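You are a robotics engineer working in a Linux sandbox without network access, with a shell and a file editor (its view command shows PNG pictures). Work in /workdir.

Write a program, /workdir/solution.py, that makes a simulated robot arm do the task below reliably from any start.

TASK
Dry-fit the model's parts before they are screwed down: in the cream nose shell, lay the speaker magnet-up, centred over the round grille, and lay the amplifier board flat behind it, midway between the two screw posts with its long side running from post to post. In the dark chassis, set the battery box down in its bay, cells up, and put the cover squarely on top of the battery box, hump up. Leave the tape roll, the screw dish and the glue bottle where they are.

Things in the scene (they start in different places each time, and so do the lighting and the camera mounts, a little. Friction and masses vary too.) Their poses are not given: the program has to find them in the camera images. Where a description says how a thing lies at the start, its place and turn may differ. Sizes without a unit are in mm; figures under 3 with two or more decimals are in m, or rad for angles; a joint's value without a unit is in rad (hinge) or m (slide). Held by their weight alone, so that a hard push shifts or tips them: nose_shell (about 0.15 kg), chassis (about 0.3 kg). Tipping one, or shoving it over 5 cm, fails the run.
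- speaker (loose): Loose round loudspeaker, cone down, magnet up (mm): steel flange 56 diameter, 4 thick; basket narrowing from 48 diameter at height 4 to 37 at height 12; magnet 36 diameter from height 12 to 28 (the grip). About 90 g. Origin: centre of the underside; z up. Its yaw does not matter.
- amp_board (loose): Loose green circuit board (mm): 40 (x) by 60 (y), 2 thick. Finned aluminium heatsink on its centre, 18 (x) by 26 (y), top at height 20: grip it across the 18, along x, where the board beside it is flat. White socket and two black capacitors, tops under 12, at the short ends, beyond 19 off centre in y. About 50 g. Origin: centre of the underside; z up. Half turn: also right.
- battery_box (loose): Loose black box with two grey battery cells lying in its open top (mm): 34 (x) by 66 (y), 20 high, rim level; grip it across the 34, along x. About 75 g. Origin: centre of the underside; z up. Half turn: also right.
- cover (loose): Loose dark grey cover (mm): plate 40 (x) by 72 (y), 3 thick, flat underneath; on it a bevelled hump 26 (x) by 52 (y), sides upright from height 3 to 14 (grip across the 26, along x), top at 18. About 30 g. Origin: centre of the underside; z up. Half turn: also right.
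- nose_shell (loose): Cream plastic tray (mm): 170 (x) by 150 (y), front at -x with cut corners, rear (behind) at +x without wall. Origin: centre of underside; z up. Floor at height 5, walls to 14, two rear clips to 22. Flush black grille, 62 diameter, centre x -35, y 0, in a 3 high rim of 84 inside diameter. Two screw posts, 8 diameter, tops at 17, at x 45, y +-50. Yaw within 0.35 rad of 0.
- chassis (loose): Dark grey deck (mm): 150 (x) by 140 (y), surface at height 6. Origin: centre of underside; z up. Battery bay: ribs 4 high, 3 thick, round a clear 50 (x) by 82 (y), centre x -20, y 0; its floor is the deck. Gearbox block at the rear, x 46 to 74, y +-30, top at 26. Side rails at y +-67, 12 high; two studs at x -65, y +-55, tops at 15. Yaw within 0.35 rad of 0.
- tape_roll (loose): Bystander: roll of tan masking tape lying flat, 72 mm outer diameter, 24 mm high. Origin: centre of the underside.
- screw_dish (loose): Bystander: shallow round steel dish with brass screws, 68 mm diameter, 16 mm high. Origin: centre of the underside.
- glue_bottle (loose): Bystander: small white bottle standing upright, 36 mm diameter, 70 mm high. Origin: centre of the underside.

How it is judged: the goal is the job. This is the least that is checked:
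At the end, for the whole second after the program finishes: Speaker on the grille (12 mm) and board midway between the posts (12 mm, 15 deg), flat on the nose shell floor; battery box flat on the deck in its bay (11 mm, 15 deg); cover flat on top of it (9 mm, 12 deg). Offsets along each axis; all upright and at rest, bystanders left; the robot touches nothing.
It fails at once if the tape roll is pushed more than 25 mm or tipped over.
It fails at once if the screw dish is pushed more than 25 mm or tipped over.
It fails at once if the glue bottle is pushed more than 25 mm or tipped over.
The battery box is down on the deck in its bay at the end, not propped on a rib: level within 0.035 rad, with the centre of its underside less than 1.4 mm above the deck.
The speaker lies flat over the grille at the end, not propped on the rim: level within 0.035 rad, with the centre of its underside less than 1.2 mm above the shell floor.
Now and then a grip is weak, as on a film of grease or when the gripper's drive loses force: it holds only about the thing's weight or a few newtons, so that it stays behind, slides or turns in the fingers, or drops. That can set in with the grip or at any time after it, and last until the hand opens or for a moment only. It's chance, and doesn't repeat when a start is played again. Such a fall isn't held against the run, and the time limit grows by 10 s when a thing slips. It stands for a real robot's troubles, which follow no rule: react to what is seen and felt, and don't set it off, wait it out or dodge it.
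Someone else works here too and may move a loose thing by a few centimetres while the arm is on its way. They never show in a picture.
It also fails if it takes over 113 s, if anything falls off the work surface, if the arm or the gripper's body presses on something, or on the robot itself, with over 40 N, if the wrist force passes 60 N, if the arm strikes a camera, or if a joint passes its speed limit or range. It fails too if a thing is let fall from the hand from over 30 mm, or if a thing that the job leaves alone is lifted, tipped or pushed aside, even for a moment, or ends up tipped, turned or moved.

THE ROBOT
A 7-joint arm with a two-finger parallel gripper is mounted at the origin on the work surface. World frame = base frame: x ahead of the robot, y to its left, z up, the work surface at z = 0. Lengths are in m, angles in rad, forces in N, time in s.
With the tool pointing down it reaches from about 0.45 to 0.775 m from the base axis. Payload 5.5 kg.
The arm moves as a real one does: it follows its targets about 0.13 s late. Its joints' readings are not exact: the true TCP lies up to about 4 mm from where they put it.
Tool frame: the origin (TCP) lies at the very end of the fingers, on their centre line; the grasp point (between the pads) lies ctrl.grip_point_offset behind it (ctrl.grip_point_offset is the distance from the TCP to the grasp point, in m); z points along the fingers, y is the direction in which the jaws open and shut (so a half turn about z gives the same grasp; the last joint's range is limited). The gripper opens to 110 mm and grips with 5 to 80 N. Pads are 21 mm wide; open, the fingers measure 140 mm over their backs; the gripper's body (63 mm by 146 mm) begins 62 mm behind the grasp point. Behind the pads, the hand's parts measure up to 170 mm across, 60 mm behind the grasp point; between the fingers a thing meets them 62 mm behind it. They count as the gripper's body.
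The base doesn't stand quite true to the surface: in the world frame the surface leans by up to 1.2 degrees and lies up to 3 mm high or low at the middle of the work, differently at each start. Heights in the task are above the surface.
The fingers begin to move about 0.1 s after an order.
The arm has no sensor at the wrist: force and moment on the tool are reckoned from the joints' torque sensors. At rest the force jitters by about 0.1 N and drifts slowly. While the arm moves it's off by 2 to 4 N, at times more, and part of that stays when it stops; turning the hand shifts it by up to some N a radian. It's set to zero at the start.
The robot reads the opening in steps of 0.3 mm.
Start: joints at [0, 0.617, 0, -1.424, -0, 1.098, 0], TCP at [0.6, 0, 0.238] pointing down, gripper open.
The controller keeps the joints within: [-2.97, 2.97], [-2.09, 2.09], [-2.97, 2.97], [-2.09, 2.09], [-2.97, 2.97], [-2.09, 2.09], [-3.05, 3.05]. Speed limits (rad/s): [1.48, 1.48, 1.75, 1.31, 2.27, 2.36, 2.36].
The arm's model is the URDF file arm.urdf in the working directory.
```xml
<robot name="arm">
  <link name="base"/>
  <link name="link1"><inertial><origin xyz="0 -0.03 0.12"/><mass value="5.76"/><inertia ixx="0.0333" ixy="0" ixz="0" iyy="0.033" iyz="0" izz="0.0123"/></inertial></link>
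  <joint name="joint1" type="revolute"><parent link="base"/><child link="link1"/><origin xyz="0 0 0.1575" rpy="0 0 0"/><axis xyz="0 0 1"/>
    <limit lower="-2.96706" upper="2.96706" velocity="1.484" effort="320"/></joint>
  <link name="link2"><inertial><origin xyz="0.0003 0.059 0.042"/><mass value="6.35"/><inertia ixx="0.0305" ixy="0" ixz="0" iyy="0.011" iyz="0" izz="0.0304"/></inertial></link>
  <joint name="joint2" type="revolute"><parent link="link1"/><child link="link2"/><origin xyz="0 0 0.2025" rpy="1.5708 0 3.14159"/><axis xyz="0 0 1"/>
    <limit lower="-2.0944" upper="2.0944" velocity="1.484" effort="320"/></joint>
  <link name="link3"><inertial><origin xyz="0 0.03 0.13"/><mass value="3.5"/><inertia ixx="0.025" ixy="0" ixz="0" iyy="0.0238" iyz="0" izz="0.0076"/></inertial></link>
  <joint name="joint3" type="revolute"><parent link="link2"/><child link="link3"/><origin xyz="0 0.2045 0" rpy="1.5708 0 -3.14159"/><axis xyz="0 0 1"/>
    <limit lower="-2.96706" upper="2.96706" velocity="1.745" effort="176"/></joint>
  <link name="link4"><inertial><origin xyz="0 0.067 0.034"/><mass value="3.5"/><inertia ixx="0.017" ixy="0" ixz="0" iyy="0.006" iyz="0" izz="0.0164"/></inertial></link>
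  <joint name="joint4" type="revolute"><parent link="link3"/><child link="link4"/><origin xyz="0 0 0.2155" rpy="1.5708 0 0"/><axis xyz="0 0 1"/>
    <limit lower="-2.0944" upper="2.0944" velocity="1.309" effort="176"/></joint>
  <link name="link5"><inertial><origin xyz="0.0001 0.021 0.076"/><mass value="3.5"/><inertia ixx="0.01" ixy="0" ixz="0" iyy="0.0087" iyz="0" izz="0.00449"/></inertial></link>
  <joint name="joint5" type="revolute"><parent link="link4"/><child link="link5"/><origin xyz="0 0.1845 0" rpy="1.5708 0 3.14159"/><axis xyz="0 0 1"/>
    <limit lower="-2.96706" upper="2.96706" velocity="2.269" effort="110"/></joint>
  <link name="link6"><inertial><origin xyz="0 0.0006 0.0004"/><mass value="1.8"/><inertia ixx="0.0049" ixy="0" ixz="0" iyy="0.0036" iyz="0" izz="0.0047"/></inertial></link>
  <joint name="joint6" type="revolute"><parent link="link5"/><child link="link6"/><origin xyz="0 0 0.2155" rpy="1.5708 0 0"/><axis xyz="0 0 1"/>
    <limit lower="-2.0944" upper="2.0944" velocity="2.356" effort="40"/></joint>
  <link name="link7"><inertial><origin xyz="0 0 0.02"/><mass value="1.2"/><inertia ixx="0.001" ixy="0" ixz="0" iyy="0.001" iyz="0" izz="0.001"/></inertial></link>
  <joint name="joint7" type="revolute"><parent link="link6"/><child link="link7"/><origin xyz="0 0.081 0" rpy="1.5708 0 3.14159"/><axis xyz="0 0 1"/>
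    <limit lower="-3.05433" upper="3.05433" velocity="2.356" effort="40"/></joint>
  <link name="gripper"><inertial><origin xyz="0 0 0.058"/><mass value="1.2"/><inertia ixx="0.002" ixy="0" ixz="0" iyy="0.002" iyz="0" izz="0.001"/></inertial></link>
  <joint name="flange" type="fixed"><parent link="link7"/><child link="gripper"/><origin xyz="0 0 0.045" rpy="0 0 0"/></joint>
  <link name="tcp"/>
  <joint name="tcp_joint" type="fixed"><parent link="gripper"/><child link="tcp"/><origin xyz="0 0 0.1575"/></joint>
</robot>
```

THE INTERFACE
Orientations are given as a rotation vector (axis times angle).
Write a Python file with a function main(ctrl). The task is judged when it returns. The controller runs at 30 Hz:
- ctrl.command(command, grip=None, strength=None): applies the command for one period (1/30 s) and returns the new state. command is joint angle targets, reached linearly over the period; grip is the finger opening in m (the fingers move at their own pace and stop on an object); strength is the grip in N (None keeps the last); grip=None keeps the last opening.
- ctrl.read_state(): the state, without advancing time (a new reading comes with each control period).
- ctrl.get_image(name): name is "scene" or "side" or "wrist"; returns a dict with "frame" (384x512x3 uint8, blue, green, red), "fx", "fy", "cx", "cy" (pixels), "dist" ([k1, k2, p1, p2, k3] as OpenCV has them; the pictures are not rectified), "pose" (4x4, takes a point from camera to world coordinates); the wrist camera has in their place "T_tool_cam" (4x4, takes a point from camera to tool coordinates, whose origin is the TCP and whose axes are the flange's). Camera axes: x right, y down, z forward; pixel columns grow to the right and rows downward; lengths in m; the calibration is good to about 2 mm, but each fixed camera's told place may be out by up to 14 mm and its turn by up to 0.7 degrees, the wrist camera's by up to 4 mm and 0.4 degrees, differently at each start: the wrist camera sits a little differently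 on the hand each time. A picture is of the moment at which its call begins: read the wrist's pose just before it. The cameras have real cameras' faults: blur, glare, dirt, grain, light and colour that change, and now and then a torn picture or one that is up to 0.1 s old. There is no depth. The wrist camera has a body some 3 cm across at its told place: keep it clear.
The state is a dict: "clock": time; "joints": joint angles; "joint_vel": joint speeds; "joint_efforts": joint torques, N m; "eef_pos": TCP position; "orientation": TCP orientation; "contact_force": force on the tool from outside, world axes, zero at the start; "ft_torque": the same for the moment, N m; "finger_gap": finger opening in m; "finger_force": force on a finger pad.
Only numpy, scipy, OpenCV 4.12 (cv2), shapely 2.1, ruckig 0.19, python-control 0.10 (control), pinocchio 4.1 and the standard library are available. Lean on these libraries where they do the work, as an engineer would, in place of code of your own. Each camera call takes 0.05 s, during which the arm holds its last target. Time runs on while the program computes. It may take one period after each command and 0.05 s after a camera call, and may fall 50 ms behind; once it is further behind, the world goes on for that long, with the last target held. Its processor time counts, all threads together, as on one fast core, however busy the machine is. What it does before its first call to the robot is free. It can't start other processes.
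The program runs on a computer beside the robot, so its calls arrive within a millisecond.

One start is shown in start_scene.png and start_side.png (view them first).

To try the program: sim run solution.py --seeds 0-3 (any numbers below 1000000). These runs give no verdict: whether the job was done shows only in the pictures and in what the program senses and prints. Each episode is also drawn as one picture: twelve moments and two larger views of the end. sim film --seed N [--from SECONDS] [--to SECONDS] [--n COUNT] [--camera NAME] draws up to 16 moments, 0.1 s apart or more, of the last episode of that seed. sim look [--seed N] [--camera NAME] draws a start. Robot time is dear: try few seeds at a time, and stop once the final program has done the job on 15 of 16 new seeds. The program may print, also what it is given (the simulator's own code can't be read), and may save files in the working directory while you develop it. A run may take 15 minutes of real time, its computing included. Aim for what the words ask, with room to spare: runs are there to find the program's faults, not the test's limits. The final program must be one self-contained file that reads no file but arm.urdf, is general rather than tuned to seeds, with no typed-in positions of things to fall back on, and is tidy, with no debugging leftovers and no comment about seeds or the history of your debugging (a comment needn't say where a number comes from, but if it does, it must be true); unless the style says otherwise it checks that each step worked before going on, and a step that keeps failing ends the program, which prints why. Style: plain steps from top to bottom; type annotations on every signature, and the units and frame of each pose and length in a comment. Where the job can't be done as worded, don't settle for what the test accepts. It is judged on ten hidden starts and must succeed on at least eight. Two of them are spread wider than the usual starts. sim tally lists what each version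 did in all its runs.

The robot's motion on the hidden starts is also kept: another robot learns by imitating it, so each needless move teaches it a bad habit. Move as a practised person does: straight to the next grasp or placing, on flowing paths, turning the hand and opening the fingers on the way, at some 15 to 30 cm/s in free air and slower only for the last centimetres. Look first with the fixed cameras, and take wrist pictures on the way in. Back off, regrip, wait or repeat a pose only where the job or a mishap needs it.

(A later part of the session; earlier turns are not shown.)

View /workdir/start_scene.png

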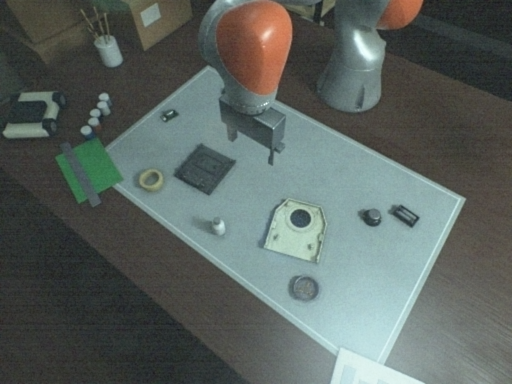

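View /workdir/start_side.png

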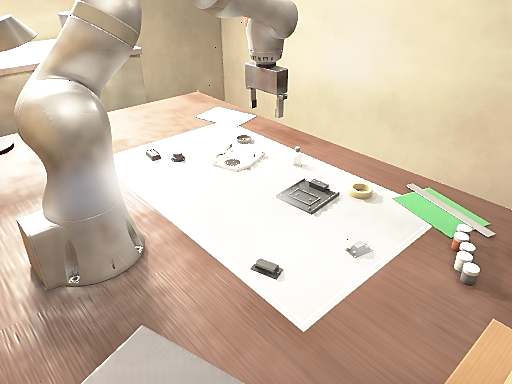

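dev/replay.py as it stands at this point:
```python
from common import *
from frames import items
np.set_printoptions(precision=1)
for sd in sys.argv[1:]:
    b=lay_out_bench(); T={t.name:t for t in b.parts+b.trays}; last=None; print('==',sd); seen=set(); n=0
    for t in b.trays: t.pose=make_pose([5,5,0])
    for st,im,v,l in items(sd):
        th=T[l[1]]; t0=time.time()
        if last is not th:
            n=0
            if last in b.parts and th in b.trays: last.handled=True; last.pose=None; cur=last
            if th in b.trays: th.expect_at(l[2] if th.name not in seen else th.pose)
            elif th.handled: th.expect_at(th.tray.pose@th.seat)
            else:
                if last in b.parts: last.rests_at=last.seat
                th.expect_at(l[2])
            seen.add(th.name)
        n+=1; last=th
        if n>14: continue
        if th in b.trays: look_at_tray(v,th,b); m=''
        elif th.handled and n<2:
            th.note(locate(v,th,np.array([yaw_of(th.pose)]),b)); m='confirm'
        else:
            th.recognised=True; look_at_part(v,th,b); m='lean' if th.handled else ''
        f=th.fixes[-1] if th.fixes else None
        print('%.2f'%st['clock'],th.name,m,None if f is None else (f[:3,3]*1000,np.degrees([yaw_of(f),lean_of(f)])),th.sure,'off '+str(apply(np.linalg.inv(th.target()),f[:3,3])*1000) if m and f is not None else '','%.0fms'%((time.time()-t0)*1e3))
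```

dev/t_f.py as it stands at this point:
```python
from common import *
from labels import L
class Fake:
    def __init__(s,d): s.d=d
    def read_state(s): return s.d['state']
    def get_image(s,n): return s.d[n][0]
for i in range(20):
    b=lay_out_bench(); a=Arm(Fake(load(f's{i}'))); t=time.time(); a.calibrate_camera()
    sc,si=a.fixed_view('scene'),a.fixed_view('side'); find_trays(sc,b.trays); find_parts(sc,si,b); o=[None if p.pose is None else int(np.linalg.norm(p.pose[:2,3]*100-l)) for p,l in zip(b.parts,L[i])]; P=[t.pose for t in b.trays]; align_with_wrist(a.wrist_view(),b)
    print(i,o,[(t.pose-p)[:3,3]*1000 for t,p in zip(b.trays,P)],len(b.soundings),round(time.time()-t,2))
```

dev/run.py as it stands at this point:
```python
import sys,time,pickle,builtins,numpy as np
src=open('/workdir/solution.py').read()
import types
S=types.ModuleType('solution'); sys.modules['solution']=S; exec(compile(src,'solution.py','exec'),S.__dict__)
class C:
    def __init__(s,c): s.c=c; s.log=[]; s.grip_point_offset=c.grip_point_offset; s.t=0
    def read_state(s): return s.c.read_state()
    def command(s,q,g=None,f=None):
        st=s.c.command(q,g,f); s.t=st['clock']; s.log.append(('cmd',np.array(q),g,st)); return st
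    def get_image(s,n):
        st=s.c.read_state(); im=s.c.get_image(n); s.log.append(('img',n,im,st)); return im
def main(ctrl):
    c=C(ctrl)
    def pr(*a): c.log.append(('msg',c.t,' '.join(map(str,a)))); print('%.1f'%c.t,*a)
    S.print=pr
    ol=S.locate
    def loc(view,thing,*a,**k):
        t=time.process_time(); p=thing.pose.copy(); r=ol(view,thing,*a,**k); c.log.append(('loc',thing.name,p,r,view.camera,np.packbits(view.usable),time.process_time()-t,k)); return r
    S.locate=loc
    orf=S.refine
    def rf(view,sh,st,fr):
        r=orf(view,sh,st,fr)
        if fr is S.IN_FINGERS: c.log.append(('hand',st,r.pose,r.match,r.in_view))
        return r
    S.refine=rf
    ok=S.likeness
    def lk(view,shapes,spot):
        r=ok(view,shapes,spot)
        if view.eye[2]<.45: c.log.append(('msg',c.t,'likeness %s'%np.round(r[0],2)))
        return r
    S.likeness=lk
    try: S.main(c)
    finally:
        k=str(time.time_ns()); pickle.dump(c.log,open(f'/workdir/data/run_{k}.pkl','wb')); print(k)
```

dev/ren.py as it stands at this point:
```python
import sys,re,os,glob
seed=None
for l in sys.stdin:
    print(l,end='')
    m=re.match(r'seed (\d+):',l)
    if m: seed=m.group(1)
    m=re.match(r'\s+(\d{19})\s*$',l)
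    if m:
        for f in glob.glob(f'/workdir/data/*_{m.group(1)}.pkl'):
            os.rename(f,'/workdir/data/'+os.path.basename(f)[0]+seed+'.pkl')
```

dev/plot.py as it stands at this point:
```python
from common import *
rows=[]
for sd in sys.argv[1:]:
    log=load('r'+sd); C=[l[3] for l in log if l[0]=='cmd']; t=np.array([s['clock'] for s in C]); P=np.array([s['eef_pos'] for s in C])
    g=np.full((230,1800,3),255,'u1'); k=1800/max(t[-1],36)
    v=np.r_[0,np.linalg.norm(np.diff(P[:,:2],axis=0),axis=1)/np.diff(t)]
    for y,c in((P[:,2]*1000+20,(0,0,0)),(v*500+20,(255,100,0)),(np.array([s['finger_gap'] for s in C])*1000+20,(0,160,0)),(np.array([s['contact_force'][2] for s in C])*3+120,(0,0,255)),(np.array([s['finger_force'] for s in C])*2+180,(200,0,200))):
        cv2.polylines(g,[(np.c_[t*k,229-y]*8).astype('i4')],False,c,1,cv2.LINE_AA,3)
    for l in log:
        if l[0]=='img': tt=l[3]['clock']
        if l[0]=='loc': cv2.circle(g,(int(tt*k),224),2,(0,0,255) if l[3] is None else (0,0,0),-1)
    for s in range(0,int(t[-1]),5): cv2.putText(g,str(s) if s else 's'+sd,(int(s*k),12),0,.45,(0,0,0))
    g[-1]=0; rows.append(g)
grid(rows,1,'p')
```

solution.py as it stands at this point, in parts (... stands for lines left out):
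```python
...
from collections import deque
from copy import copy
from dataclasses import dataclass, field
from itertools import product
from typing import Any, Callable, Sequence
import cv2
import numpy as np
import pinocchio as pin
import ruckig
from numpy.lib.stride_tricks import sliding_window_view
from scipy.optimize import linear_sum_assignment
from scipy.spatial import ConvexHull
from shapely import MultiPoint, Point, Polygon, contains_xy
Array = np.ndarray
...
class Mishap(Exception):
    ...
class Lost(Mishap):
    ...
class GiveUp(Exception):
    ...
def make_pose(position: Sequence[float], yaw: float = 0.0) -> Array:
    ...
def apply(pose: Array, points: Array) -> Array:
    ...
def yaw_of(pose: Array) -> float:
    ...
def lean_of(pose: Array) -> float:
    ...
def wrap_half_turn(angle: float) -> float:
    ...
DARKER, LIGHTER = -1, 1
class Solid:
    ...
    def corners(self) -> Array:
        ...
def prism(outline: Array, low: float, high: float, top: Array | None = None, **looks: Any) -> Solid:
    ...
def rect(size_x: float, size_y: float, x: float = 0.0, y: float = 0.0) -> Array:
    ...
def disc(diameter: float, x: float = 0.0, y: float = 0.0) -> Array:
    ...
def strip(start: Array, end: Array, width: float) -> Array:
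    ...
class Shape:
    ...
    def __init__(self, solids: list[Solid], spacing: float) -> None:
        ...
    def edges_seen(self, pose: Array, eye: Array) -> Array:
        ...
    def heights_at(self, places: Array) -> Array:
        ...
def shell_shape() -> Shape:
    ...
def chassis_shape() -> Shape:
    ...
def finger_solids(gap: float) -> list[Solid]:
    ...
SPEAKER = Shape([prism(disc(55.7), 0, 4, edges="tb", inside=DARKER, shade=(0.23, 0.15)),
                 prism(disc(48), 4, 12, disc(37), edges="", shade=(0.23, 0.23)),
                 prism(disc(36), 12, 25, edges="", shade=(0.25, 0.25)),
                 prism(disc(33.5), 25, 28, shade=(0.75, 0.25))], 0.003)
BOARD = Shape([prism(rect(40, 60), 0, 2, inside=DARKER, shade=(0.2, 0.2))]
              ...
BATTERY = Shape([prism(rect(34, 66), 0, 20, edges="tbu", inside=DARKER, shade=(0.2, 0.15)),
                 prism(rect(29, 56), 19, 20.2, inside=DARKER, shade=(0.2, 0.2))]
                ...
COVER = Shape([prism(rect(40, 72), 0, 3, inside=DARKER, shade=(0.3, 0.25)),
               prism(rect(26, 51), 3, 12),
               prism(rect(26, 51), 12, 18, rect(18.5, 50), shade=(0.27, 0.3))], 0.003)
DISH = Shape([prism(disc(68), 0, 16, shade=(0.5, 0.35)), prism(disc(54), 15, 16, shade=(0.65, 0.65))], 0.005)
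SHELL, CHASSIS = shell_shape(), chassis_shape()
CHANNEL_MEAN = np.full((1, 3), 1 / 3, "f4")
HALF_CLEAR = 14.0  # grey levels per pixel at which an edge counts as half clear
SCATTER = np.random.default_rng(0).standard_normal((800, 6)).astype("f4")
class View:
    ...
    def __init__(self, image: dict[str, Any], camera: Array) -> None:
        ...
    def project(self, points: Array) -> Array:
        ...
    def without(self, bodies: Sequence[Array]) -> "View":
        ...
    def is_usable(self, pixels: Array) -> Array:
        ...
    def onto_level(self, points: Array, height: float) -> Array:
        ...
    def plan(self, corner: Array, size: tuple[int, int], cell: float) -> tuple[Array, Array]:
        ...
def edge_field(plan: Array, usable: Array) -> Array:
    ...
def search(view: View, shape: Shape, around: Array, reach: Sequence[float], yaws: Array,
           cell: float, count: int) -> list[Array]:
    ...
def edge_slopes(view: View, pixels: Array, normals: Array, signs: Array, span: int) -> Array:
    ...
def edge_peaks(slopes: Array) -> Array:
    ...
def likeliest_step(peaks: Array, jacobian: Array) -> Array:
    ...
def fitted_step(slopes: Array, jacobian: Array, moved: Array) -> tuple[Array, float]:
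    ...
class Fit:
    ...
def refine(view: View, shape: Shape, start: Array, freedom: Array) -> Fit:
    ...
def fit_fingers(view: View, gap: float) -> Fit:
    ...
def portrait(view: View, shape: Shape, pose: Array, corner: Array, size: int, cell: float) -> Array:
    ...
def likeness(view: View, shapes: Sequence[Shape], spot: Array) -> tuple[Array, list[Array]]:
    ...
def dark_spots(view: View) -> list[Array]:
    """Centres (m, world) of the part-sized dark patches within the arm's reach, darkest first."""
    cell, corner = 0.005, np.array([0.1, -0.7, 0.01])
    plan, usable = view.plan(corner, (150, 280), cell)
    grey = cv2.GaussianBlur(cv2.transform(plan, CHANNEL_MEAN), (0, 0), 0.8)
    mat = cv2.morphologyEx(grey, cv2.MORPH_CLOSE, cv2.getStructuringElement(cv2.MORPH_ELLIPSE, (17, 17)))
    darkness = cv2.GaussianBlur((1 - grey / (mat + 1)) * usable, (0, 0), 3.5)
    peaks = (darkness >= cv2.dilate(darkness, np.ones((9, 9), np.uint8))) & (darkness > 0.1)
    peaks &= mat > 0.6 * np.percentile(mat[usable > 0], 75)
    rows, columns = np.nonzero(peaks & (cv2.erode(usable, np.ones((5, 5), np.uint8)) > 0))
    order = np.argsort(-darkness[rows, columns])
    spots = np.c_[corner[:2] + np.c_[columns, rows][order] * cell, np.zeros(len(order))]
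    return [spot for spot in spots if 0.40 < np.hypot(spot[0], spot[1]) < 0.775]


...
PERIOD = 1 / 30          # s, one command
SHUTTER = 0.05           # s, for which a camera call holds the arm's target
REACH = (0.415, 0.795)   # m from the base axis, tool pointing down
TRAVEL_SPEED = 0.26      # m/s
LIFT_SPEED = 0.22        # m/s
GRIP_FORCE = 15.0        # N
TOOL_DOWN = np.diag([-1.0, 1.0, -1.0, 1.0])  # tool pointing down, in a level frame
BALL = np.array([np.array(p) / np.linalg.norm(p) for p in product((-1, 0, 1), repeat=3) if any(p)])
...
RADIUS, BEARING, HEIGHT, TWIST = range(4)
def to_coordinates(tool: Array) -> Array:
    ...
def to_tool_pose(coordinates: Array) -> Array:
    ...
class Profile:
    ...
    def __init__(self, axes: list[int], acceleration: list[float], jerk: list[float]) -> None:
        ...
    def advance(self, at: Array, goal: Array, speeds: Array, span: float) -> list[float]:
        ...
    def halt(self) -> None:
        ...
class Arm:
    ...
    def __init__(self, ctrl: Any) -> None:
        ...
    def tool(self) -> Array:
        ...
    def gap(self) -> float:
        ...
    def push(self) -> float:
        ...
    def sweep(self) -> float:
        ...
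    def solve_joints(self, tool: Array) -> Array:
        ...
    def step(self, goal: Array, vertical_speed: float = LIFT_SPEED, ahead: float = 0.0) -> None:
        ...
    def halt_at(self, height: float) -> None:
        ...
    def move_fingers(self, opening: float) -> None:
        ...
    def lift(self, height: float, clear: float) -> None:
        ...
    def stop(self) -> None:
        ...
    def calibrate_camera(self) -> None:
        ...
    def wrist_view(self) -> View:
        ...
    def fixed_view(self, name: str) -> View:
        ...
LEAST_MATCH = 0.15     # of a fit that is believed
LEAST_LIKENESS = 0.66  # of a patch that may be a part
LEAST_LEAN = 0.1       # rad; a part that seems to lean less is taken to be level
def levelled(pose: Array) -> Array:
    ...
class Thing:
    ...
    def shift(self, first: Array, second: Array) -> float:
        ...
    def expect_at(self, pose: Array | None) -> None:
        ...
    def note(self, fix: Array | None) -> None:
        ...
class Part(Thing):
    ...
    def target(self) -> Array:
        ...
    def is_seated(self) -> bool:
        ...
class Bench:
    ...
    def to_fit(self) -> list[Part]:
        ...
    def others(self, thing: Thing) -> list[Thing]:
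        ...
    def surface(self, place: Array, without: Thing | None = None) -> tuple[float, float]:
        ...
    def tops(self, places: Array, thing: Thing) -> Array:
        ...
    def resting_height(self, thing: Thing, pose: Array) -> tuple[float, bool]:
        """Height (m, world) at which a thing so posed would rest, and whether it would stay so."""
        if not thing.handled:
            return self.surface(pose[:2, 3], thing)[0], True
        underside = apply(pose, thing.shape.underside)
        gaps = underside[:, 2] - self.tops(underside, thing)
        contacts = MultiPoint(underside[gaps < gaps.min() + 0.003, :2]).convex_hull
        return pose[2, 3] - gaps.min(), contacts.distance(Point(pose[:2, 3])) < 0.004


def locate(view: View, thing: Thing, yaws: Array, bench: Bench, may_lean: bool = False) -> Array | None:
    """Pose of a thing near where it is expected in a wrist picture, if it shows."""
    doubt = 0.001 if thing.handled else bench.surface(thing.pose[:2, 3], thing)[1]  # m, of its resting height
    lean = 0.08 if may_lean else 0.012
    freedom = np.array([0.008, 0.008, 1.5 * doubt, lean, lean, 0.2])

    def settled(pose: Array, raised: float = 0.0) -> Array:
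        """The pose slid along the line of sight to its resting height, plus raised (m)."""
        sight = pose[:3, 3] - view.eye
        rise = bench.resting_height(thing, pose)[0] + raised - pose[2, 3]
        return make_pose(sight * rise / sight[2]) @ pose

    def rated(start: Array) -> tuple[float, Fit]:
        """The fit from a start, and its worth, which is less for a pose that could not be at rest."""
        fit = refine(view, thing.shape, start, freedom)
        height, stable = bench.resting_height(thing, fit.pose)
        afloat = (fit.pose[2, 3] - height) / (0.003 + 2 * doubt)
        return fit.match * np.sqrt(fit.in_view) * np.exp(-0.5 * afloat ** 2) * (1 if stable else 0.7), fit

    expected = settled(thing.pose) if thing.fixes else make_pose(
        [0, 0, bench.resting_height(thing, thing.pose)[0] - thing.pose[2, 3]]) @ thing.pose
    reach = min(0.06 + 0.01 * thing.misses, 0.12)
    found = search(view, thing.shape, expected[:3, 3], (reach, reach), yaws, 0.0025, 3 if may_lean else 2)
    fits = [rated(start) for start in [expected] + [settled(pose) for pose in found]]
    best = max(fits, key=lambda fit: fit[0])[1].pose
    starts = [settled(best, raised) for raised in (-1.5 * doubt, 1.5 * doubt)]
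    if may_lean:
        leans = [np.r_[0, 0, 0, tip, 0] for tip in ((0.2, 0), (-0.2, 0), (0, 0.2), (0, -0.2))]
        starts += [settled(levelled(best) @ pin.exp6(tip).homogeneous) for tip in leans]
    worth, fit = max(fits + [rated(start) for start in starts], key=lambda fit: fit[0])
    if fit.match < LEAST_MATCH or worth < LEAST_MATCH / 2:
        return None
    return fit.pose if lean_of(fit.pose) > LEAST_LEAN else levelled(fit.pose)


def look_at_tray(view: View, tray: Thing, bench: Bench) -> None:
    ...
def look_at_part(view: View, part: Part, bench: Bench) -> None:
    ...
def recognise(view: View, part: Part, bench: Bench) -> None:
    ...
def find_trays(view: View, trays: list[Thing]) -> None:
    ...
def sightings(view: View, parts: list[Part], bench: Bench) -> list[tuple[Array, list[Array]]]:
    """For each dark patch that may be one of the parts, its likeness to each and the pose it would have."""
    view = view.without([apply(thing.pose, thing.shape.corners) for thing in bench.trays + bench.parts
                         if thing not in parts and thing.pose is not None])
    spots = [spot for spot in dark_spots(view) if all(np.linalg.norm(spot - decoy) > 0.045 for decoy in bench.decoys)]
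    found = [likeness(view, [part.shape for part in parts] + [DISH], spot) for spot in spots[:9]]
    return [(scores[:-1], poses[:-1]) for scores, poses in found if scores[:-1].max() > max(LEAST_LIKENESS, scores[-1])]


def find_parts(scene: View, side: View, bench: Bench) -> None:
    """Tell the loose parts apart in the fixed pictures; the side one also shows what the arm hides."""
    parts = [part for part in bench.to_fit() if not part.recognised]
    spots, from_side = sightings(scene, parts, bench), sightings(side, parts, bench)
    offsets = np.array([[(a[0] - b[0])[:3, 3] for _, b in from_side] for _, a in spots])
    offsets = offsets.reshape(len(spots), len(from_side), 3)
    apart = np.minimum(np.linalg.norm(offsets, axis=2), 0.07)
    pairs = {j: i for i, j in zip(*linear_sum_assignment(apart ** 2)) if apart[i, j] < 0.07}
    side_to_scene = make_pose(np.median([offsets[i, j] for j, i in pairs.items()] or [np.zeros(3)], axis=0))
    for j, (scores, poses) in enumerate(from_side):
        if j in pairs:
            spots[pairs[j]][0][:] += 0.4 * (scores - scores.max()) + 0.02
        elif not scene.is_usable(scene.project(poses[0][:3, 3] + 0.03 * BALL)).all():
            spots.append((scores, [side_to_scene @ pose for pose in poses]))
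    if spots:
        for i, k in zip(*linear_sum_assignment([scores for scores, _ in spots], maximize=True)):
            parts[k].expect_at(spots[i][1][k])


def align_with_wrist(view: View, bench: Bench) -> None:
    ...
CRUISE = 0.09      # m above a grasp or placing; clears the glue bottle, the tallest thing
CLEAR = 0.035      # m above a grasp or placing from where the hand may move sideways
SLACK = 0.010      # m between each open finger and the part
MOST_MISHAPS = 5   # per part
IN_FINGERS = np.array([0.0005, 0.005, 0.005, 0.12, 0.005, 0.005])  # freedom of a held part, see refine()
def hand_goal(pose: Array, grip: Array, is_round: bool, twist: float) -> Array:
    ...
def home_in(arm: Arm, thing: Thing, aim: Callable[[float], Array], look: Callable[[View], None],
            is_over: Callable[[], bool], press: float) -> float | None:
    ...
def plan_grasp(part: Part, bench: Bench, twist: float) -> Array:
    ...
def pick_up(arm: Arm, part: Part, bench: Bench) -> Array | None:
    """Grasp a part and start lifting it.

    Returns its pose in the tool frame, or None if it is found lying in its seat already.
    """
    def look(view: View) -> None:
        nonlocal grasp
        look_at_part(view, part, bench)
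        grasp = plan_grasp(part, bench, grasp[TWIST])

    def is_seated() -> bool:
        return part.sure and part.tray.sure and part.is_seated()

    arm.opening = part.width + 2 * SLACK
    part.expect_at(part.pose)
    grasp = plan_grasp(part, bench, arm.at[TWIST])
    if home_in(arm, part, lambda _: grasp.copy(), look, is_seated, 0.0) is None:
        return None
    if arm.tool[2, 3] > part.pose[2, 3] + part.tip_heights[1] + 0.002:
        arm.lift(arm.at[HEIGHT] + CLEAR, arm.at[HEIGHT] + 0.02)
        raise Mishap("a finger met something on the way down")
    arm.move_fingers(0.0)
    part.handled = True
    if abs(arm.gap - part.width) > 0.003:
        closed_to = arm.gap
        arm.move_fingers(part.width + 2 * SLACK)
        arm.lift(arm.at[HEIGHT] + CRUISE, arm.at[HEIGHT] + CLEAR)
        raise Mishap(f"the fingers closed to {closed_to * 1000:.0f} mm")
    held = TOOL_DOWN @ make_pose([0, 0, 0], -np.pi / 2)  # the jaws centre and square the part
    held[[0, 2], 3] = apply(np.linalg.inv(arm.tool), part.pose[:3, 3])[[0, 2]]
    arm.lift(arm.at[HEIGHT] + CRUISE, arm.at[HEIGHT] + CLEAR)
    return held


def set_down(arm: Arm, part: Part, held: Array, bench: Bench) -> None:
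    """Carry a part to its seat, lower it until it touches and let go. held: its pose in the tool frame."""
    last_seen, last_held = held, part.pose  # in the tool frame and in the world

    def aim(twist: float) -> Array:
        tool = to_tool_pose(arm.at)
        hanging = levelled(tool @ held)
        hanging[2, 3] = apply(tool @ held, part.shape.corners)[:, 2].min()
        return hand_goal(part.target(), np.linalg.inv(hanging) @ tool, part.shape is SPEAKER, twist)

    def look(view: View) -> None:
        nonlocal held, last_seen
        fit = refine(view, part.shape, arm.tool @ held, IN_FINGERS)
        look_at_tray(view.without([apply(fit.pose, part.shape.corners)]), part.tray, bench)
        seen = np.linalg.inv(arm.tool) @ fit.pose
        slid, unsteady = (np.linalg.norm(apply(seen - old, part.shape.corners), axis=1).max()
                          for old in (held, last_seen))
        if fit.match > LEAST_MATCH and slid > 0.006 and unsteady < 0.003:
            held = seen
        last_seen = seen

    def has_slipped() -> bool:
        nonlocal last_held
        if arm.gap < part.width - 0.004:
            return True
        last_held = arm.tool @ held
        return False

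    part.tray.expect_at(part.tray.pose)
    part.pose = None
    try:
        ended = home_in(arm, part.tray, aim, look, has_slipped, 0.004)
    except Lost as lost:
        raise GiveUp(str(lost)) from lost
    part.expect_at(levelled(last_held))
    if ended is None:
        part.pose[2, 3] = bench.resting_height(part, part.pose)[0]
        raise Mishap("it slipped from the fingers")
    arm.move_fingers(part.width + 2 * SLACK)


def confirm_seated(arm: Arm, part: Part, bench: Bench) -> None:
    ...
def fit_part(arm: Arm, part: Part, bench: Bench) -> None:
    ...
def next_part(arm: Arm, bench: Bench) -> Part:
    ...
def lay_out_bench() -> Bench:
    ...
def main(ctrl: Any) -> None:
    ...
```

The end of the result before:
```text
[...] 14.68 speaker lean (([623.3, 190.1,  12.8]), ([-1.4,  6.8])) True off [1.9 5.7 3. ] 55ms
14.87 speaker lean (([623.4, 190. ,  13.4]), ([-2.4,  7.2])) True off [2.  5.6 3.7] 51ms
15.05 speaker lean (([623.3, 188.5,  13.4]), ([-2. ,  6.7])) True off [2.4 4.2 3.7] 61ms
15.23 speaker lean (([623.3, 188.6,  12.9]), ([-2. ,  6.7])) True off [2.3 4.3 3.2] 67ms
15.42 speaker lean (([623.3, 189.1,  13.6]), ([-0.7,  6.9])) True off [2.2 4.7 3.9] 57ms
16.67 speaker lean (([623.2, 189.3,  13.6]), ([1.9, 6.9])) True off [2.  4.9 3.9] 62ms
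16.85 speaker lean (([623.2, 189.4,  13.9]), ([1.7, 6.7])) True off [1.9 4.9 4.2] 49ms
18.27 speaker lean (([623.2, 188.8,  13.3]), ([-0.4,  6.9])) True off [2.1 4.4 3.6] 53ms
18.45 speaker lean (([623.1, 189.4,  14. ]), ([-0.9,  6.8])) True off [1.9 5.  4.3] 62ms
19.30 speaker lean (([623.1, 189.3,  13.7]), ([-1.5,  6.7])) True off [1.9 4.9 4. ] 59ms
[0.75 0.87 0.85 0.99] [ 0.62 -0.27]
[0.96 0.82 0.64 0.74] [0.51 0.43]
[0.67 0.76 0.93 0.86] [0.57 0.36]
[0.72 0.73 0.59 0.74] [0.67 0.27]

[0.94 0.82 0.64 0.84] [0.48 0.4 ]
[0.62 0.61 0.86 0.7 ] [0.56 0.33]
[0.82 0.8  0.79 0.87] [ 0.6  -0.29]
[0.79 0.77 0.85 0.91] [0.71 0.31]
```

```bash
cd /workdir; export OMP_NUM_THREADS=1 OPENBLAS_NUM_THREADS=1; python3 - <<'E'
exec(open('dev/ed.py').read())
rep('mat > 0.6 *','mat > 0.45 *')
rep('gaps.min() + 0.003','gaps.min() + 0.0015')
between('    doubt = 0.001 if thing','    def settled','''    surface, doubt = bench.surface(thing.pose[:2, 3], thing)  # doubt: m, of its resting height
    if thing.handled and bench.resting_height(thing, thing.pose)[0] > surface + 0.004:
        doubt = 0.001  # on a tray, whose height has been measured

''')
between('    def rated(','    expected = ','''    def rated(start: Array) -> tuple[float, Fit]:
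        """The fit from a start, and its worth: less if it is far off, leans, or could not be at rest."""
        lean = 0.08 if lean_of(start) > LEAST_LEAN else 0.012
        fit = refine(view, thing.shape, start, np.array([0.008, 0.008, 1.5 * doubt, lean, lean, 0.2]))
        height, stable = bench.resting_height(thing, fit.pose)
        afloat = (fit.pose[2, 3] - height) / (0.002 + 2 * doubt)
        astray = np.linalg.norm((fit.pose - thing.pose)[:2, 3]) / (1.2 * reach)
        odds = np.exp(-0.5 * (afloat ** 2 + astray ** 2)) * (1 if stable else 0.65) * (1 - 0.4 * lean_of(fit.pose))
        return fit.match * np.sqrt(fit.in_view) * odds, fit

''')
rep('''    reach = min(0.06 + 0.01 * thing.misses, 0.12)
''','')
rep('''    surface, doubt = bench''','''    reach = min(0.06 + 0.01 * thing.misses, 0.12)
    surface, doubt = bench''')
rep('''    """Tell the loose parts apart in the fixed pictures; the side one also shows what the arm hides."""
    parts = [part for part in bench.to_fit() if not part.recognised]''','''    """Find the parts whose place is unknown in the fixed pictures; the side one shows what the arm hides."""
    parts = [part for part in bench.parts if part.pose is None]''')
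rep('''                         if thing not in parts and thing.pose is not None])''','''                         if thing.pose is not None])''')
rep('''    held = TOOL_DOWN @''','''    if any(other.pose is None for other in bench.parts):  # the arm now hides another part of the table
        find_parts(arm.fixed_view("scene"), arm.fixed_view("side"), bench)
    held = TOOL_DOWN @''')
rep('''    part.pose = None
    try:''','''    try:''')
save()
E
python3 dev/replay.py 1a 4a 3a 2a | sed 's/array//g' | grep -E 'lean|confirm|==' | awk '/==/{n=0} n++<24' | cut -c1-110; python3 dev/t_f.py | cut -c1-20 | paste - - - - -;  sim run dev/run.py --seeds 1-2 | python3 dev/ren.py; python3 dev/plot.py 1 2
```

View /workdir/pics/p.png

```text
== 1a
8.12 battery box confirm (([654.8, 161.5,   7.2]), ([-4.,  0.])) False off [ 0.2 -1.8 -0.9] 47ms
8.18 battery box lean (([654.5, 157.2,   6.9]), ([-4.1,  0. ])) True off [ 0.2 -6.2 -1.1] 96ms
8.22 battery box lean (([654.4, 156.9,   8. ]), ([176.2,   0. ])) True off [ 0.1 -6.5 -0. ] 86ms
8.41 battery box lean (([654.8, 158.5,   7.1]), ([-3.6,  0. ])) True off [ 0.3 -4.8 -0.9] 102ms
8.59 battery box lean (([657.9, 155.8,  10.2]), ([176.4,   0. ])) True off [ 3.6 -7.3  2.1] 100ms
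8.78 battery box lean (([655. , 159.6,   6.9]), ([176.3,   0. ])) True off [ 0.4 -3.7 -1.2] 96ms
8.96 battery box lean (([654.8, 158.5,   6.6]), ([175.9,   0. ])) True off [ 0.4 -4.8 -1.4] 115ms
9.14 battery box lean (([654.9, 158.9,   5.7]), ([176.1,   0. ])) True off [ 0.4 -4.5 -2.4] 113ms
9.32 battery box lean (([654.9, 158.9,   5.7]), ([176.1,   0. ])) False off [ 0.4 -4.5 -2.4] 110ms
9.51 battery box lean (([655.2, 158.7,   6.9]), ([176.,   0.])) True off [ 0.7 -4.6 -1.1] 102ms
9.69 battery box lean (([655.2, 158.8,   6.9]), ([175.8,   0. ])) True off [ 0.8 -4.5 -1.2] 138ms
9.88 battery box lean (([655.2, 157.7,   7.5]), ([-3.8,  0. ])) True off [ 0.8 -5.6 -0.5] 107ms
10.06 battery box lean (([655. , 157. ,   8.4]), ([-4.1,  0. ])) True off [ 0.7 -6.3  0.4] 98ms
10.24 battery box lean (([654.8, 157.2,   7.7]), ([-4.6,  0. ])) True off [ 0.4 -6.2 -0.3] 113ms
18.76 battery box confirm (([655.4, 167.8,   8.9]), ([-2.8,  0. ])) False off [0.4 4.5 0.4] 45ms
18.81 battery box lean (([655.4, 168.1,   8.4]), ([-2.9,  0. ])) True off [ 0.4  4.9 -0.2] 104ms
18.86 battery box lean (([655.4, 168.2,   8.7]), ([-2.9,  0. ])) True off [0.3 4.9 0.2] 112ms
19.04 battery box lean (([655.4, 168.1,   8.4]), ([-2.9,  0. ])) True off [ 0.4  4.8 -0.1] 101ms
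19.23 battery box lean (([655.4, 167.5,   7.5]), ([-3.6,  0. ])) True off [ 0.3  4.2 -1. ] 127ms
19.41 battery box lean (([654.6, 173.3,  12.1]), ([-3.,  0.])) False off [-0.8  9.9  3.6] 102ms
19.59 battery box lean (([655.7, 172.6,   6.8]), ([-3.7,  0. ])) False off [ 0.4  9.3 -1.7] 105ms
19.77 battery box lean (([655.8, 173.8,   6.8]), ([-3.9,  0. ])) True off [ 0.4 10.5 -1.7] 107ms
19.96 battery box lean (([655.8, 173.8,   6.8]), ([-3.9,  0. ])) False off [ 0.4 10.5 -1.7] 128ms
== 4a
7.67 speaker confirm (([588.5, 145.1,  10.3]), ([-12.9,   0. ])) False off [ 0.1 -0.3 -0. ] 26ms
7.72 speaker lean (([588.5, 146.1,  10.9]), ([-8.,  0.])) True off [-0.2  0.7  0.6] 49ms
7.78 speaker lean (([589. , 144.7,  11.2]), ([-8.3,  0. ])) True off [ 0.7 -0.5  0.9] 52ms
7.96 speaker lean (([590.4, 148.1,  10.9]), ([9.4, 0. ])) True off [1.1 3.2 0.6] 58ms
8.14 speaker lean (([590.3, 148.1,  11. ]), ([6.2, 0. ])) True off [1.  3.2 0.7] 43ms
10.61 speaker confirm (([587.9, 144.7,  11. ]), ([-10.3,   0. ])) False off [-0.1 -0.8  0.9] 33ms
10.66 speaker lean (([587.7, 144.9,  10.8]), ([5.8, 0. ])) True off [-0.4 -0.7  0.7] 55ms
10.71 speaker lean (([587.6, 145. ,  10.9]), ([9.6, 0. ])) True off [-0.5 -0.6  0.7] 57ms
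10.89 speaker lean (([587.7, 144.9,  10.9]), ([11.6,  0. ])) True off [-0.3 -0.7  0.8] 51ms
11.07 speaker lean (([587.6, 144.9,  10.8]), ([0.5, 0. ])) True off [-0.4 -0.7  0.6] 47ms
11.93 speaker lean (([587.7, 144.9,  11. ]), ([0.8, 0. ])) True off [-0.3 -0.7  0.8] 51ms
12.11 speaker lean (([587.7, 144.8,  10.8]), ([-3.3,  0. ])) True off [-0.4 -0.7  0.7] 43ms
12.96 speaker lean (([587.9, 144.9,  11. ]), ([-7.9,  0. ])) True off [-0.2 -0.7  0.9] 47ms
13.14 speaker lean (([587.7, 144.9,  10.9]), ([-1.4,  0. ])) True off [-0.3 -0.7  0.7] 55ms
13.99 speaker lean (([588. , 145.1,  11.3]), ([-0.5,  0. ])) True off [-0.2 -0.4  1.2] 50ms
14.18 speaker lean (([587.7, 144.9,  10.9]), ([-1.8,  0. ])) True off [-0.4 -0.7  0.7] 48ms
== 3a
7.53 speaker confirm (([453.5, -37. ,   3.3]), ([5.3, 0. ])) False off [ 0.1 -0.5  0.8] 30ms
7.58 speaker lean (([453.5, -37. ,   3.3]), ([7.9, 0. ])) True off [ 0.1 -0.6  0.8] 59ms
7.62 speaker lean (([453.7, -37.1,   3.5]), ([7.2, 0. ])) True off [ 0.3 -0.7  1. ] 55ms
7.81 speaker lean (([452.9, -36.6,   3.1]), ([8., 0.])) True off [-0.5 -0.1  0.6] 57ms
7.99 speaker lean (([456. , -34.7,   2.8]), ([5.7, 0. ])) True off [2.7 1.6 0.3] 57ms
10.53 speaker confirm (([453.2, -36.6,   3.2]), ([5.9, 0. ])) False off [-0.3 -0.3  0.1] 35ms
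10.57 speaker lean (([453.2, -36.7,   3.1]), ([6.6, 0. ])) True off [-0.3 -0.4 -0. ] 53ms
10.62 speaker lean (([453. , -36.5,   3. ]), ([9.3, 0. ])) True off [-0.5 -0.2 -0.2] 52ms
10.81 speaker lean (([453.1, -36.6,   3.1]), ([-0.4,  0. ])) True off [-0.3 -0.3 -0.1] 51ms
10.99 speaker lean (([453.6, -36.8,   3.7]), ([5.9, 0. ])) True off [ 0.1 -0.6  0.5] 48ms
11.84 speaker lean (([459.4, -57.3,   3.2]), ([0.6, 0. ])) False off [  4.8 -21.3   0.1] 55ms
12.03 speaker lean (([459.4, -57.8,   3.3]), ([0.8, 0. ])) True off [  4.8 -21.8   0.1] 58ms
12.21 speaker lean (([458.4, -62.1,   2.5]), ([6.9, 0. ])) True off [  3.5 -26.   -0.6] 63ms
12.39 speaker lean (([457. , -45.1,   3.6]), ([-0.8,  0. ])) False off [ 3.1 -9.   0.5] 58ms
12.57 speaker lean (([459.3, -59.8,   3.9]), ([7.9, 0. ])) True off [  4.5 -23.7   0.8] 56ms
12.76 speaker lean (([459.2, -60.5,   4. ]), ([-3.8,  0. ])) True off [  4.4 -24.5   0.8] 60ms
12.94 speaker lean (([458.4, -62. ,   3.1]), ([0.6, 0. ])) True off [  3.5 -25.9  -0. ] 55ms
13.12 speaker lean (([458.7, -61. ,   3.5]), ([-2.2,  0. ])) True off [  3.9 -25.    0.3] 51ms
13.31 speaker lean (([458.6, -61.4,   3.2]), ([-1.4,  0. ])) True off [  3.8 -25.4   0.1] 48ms
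17.21 speaker confirm (([454.7, -50.6,   3.3]), ([5.4, 0. ])) False off [ 0.3 -0.4  0.7] 31ms
17.26 speaker lean (([455. , -50.7,   3.4]), ([4.5, 0. ])) True off [ 0.6 -0.5  0.8] 54ms
17.31 speaker lean (([454.4, -50.8,   2.5]), ([-0.3,  0. ])) True off [ 0.  -0.5 -0.1] 63ms
17.49 speaker lean (([455. , -50.8,   3.5]), ([-8.3,  0. ])) True off [ 0.6 -0.6  0.9] 59ms
== 2a
8.05 amplifier board confirm (([696.7, 163.4,  10.3]), ([-16.5,   0. ])) False off [-0.   0.9  1. ] 26ms
14.22 speaker confirm (([622.7, 187.8,  12.2]), ([-16.1,   0. ])) False off [2.  3.4 2.6] 40ms
14.27 speaker lean (([622.7, 187.5,  11.1]), ([-11.3,   0. ])) True off [2.  3.  1.5] 63ms
14.32 speaker lean (([618.3, 188.4,  10.6]), ([4., 0.])) True off [-2.5  2.7  1. ] 61ms
14.50 speaker lean (([623. , 186.3,   9.8]), ([-0.3,  0. ])) True off [2.6 2.  0.3] 60ms
14.68 speaker lean (([622.9, 187.4,   9.6]), ([2.1, 0. ])) True off [2.2 3.  0. ] 63ms
14.87 speaker lean (([623. , 186.7,   9.3]), ([0.1, 0. ])) True off [ 2.5  2.4 -0.3] 56ms
15.05 speaker lean (([623.1, 187.2,  10.6]), ([-4.1,  0. ])) True off [2.4 2.9 1. ] 61ms
15.23 speaker lean (([618.2, 188.2,  10.5]), ([1.1, 0. ])) True off [-2.5  2.5  0.9] 62ms
15.42 speaker lean (([623.2, 186.9,  10.4]), ([-3.6,  0. ])) True off [2.7 2.6 0.8] 60ms
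16.67 speaker lean (([623. , 187.1,  10.8]), ([0., 0.])) True off [2.4 2.8 1.2] 57ms
16.85 speaker lean (([623.1, 186.5,   9.8]), ([8.7, 0. ])) True off [2.7 2.2 0.2] 60ms
18.27 speaker lean (([623. , 186.8,  10.3]), ([10.9,  0. ])) True off [2.5 2.5 0.7] 52ms
18.45 speaker lean (([623. , 187.1,  10.8]), ([8.9, 0. ])) True off [2.4 2.7 1.2] 53ms
19.30 speaker lean (([623. , 186.8,  10.2]), ([6.4, 0. ])) True off [2.5 2.5 0.7] 50ms
0 [0, 1, 1, 0] [arra	1 [1, 0, 1, 3] [arra	2 [1, 1, 1, 2] [arra	3 [1, 1, 1, 0] [arra	4 [1, 1, 0, 0] [arra
5 [4, 3, 1, 1] [arra	6 [1, 1, 0, 0] [arra	7 [0, 0, 1, 1] [arra	8 [1, 1, 1, 1] [arra	9 [1, 1, 1, 2] [arra
10 [0, 1, 1, 1] [arr	11 [1, 0, None, 0] [	12 [1, 1, 0, 1] [arr	13 [1, 0, 1, 0] [arr	14 [1, 3, 0, 1] [arr
15 [1, 0, 0, 1] [arr	16 [1, 1, 0, 1] [arr	17 [1, 0, 2, 1] [arr	18 [0, 1, 1, 1] [arr	19 [1, 1, 2, 0] [arr
seed 1: stopped at 17.47 s: the program stopped with an error, or used up its computing time (17.47 s, 0.17 s of it while the program computed)
  peaks (forces smoothed over 0.04 s; joint_speed as a share of its limit): {'wrist_N': 21.69, 'joint_speed': 0.59}
  printed:
    Traceback (most recent call last):
      File "/workdir/dev/run.py", line 32, in main
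        try: S.main(c)
             ~~~~~~^^^
      File "solution.py", line 1108, in main
        fit_part(arm, part, bench)
        ~~~~~~~~^^^^^^^^^^^^^^^^^^
      File "solution.py", line 1059, in fit_part
        held = pick_up(arm, part, bench)
      File "solution.py", line 985, in pick_up
        if home_in(arm, part, lambda _: grasp.copy(), look, is_seated, 0.0) is None:
           ~~~~~~~^^^^^^^^^^^^^^^^^^^^^^^^^^^^^^^^^^^^^^^^^^^^^^^^^^^^^^^^^
      File "solution.py", line 944, in home_in
        arm.step(goal, speed, SHUTTER / 2 if picture else 0.0)
        ~~~~~~~~^^^^^^^^^^^^^^^^^^^^^^^^^^^^^^^^^^^^^^^^^^^^^^
      File "solution.py", line 571, in step
        self.at[profile.axes] = profile.advance(self.at, goal, speeds, span)
                                ~~~~~~~~~~~~~~~^^^^^^^^^^^^^^^^^^^^^^^^^^^^^
      File "solution.py", line 506, in advance
        self.planner.calculate(self.plan, self.path)
        ~~~~~~~~~~~~~~~~~~~~~~^^^^^^^^^^^^^^^^^^^^^^
    ruckig.RuckigError: 
    [ruckig] error in step 2 in dof: 1 for t sync: 0.000000 input: 
    inp.current_position = [0.4376120536250632, -0.6596389889093935, 0.3978396011103276]
    inp.current_velocity = [3.379201908545351e-20, 4.32744990849286e-12, 1.757292243608647e-18]
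    inp.current_acceleration = [1.043246144252289e-17, -8.093928126256054e-11, 6.938893903907228e-18]
    inp.target_position = [0.4376120536250632, -0.659638988909477, 0.3978396011103276]
    inp.target_velocity = [0, 0, 0]
    inp.target_acceleration = [0, 0, 0]
    inp.max_velocity = [0.2, 0.594133543274753, 1.4]
    inp.max_acceleration = [0.6, 1.1, 4]
    inp.max_jerk = [6, 11, 30]
    inp.max_position = [inf, inf, inf]
    inp.min_position = [-inf, -inf, -inf]
    
    8.1 battery box: seated, seen +2.8 mm and +0.4 mm off centre
    15.5 amplifier board: seated, seen -0.3 mm and -0.8 mm off centre
    1799225157686774848
seed 2: ran (30.92 s, 0.25 s of it while the program computed)
  peaks (forces smoothed over 0.04 s; joint_speed as a share of its limit): {'wrist_N': 27.0, 'joint_speed': 0.32}; upsets: ['speaker was moved 19 mm at 6.9 s']
  printed:
    7.8 amplifier board: seated, seen -0.2 mm and +0.5 mm off centre
    14.0 speaker: seated, seen -2.3 mm and +3.0 mm off centre
    20.9 battery box: seated, seen +0.2 mm and -0.1 mm off centre
    28.7 cover: seated, seen -0.9 mm and -0.4 mm off centre
    29.1 All four parts are fitted.
    1799225173628492438
seed 1 drawn, picture: /workdir/pics/film_32_1.png
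seed 2 drawn, picture: /workdir/pics/film_32_2.png
2 run
```

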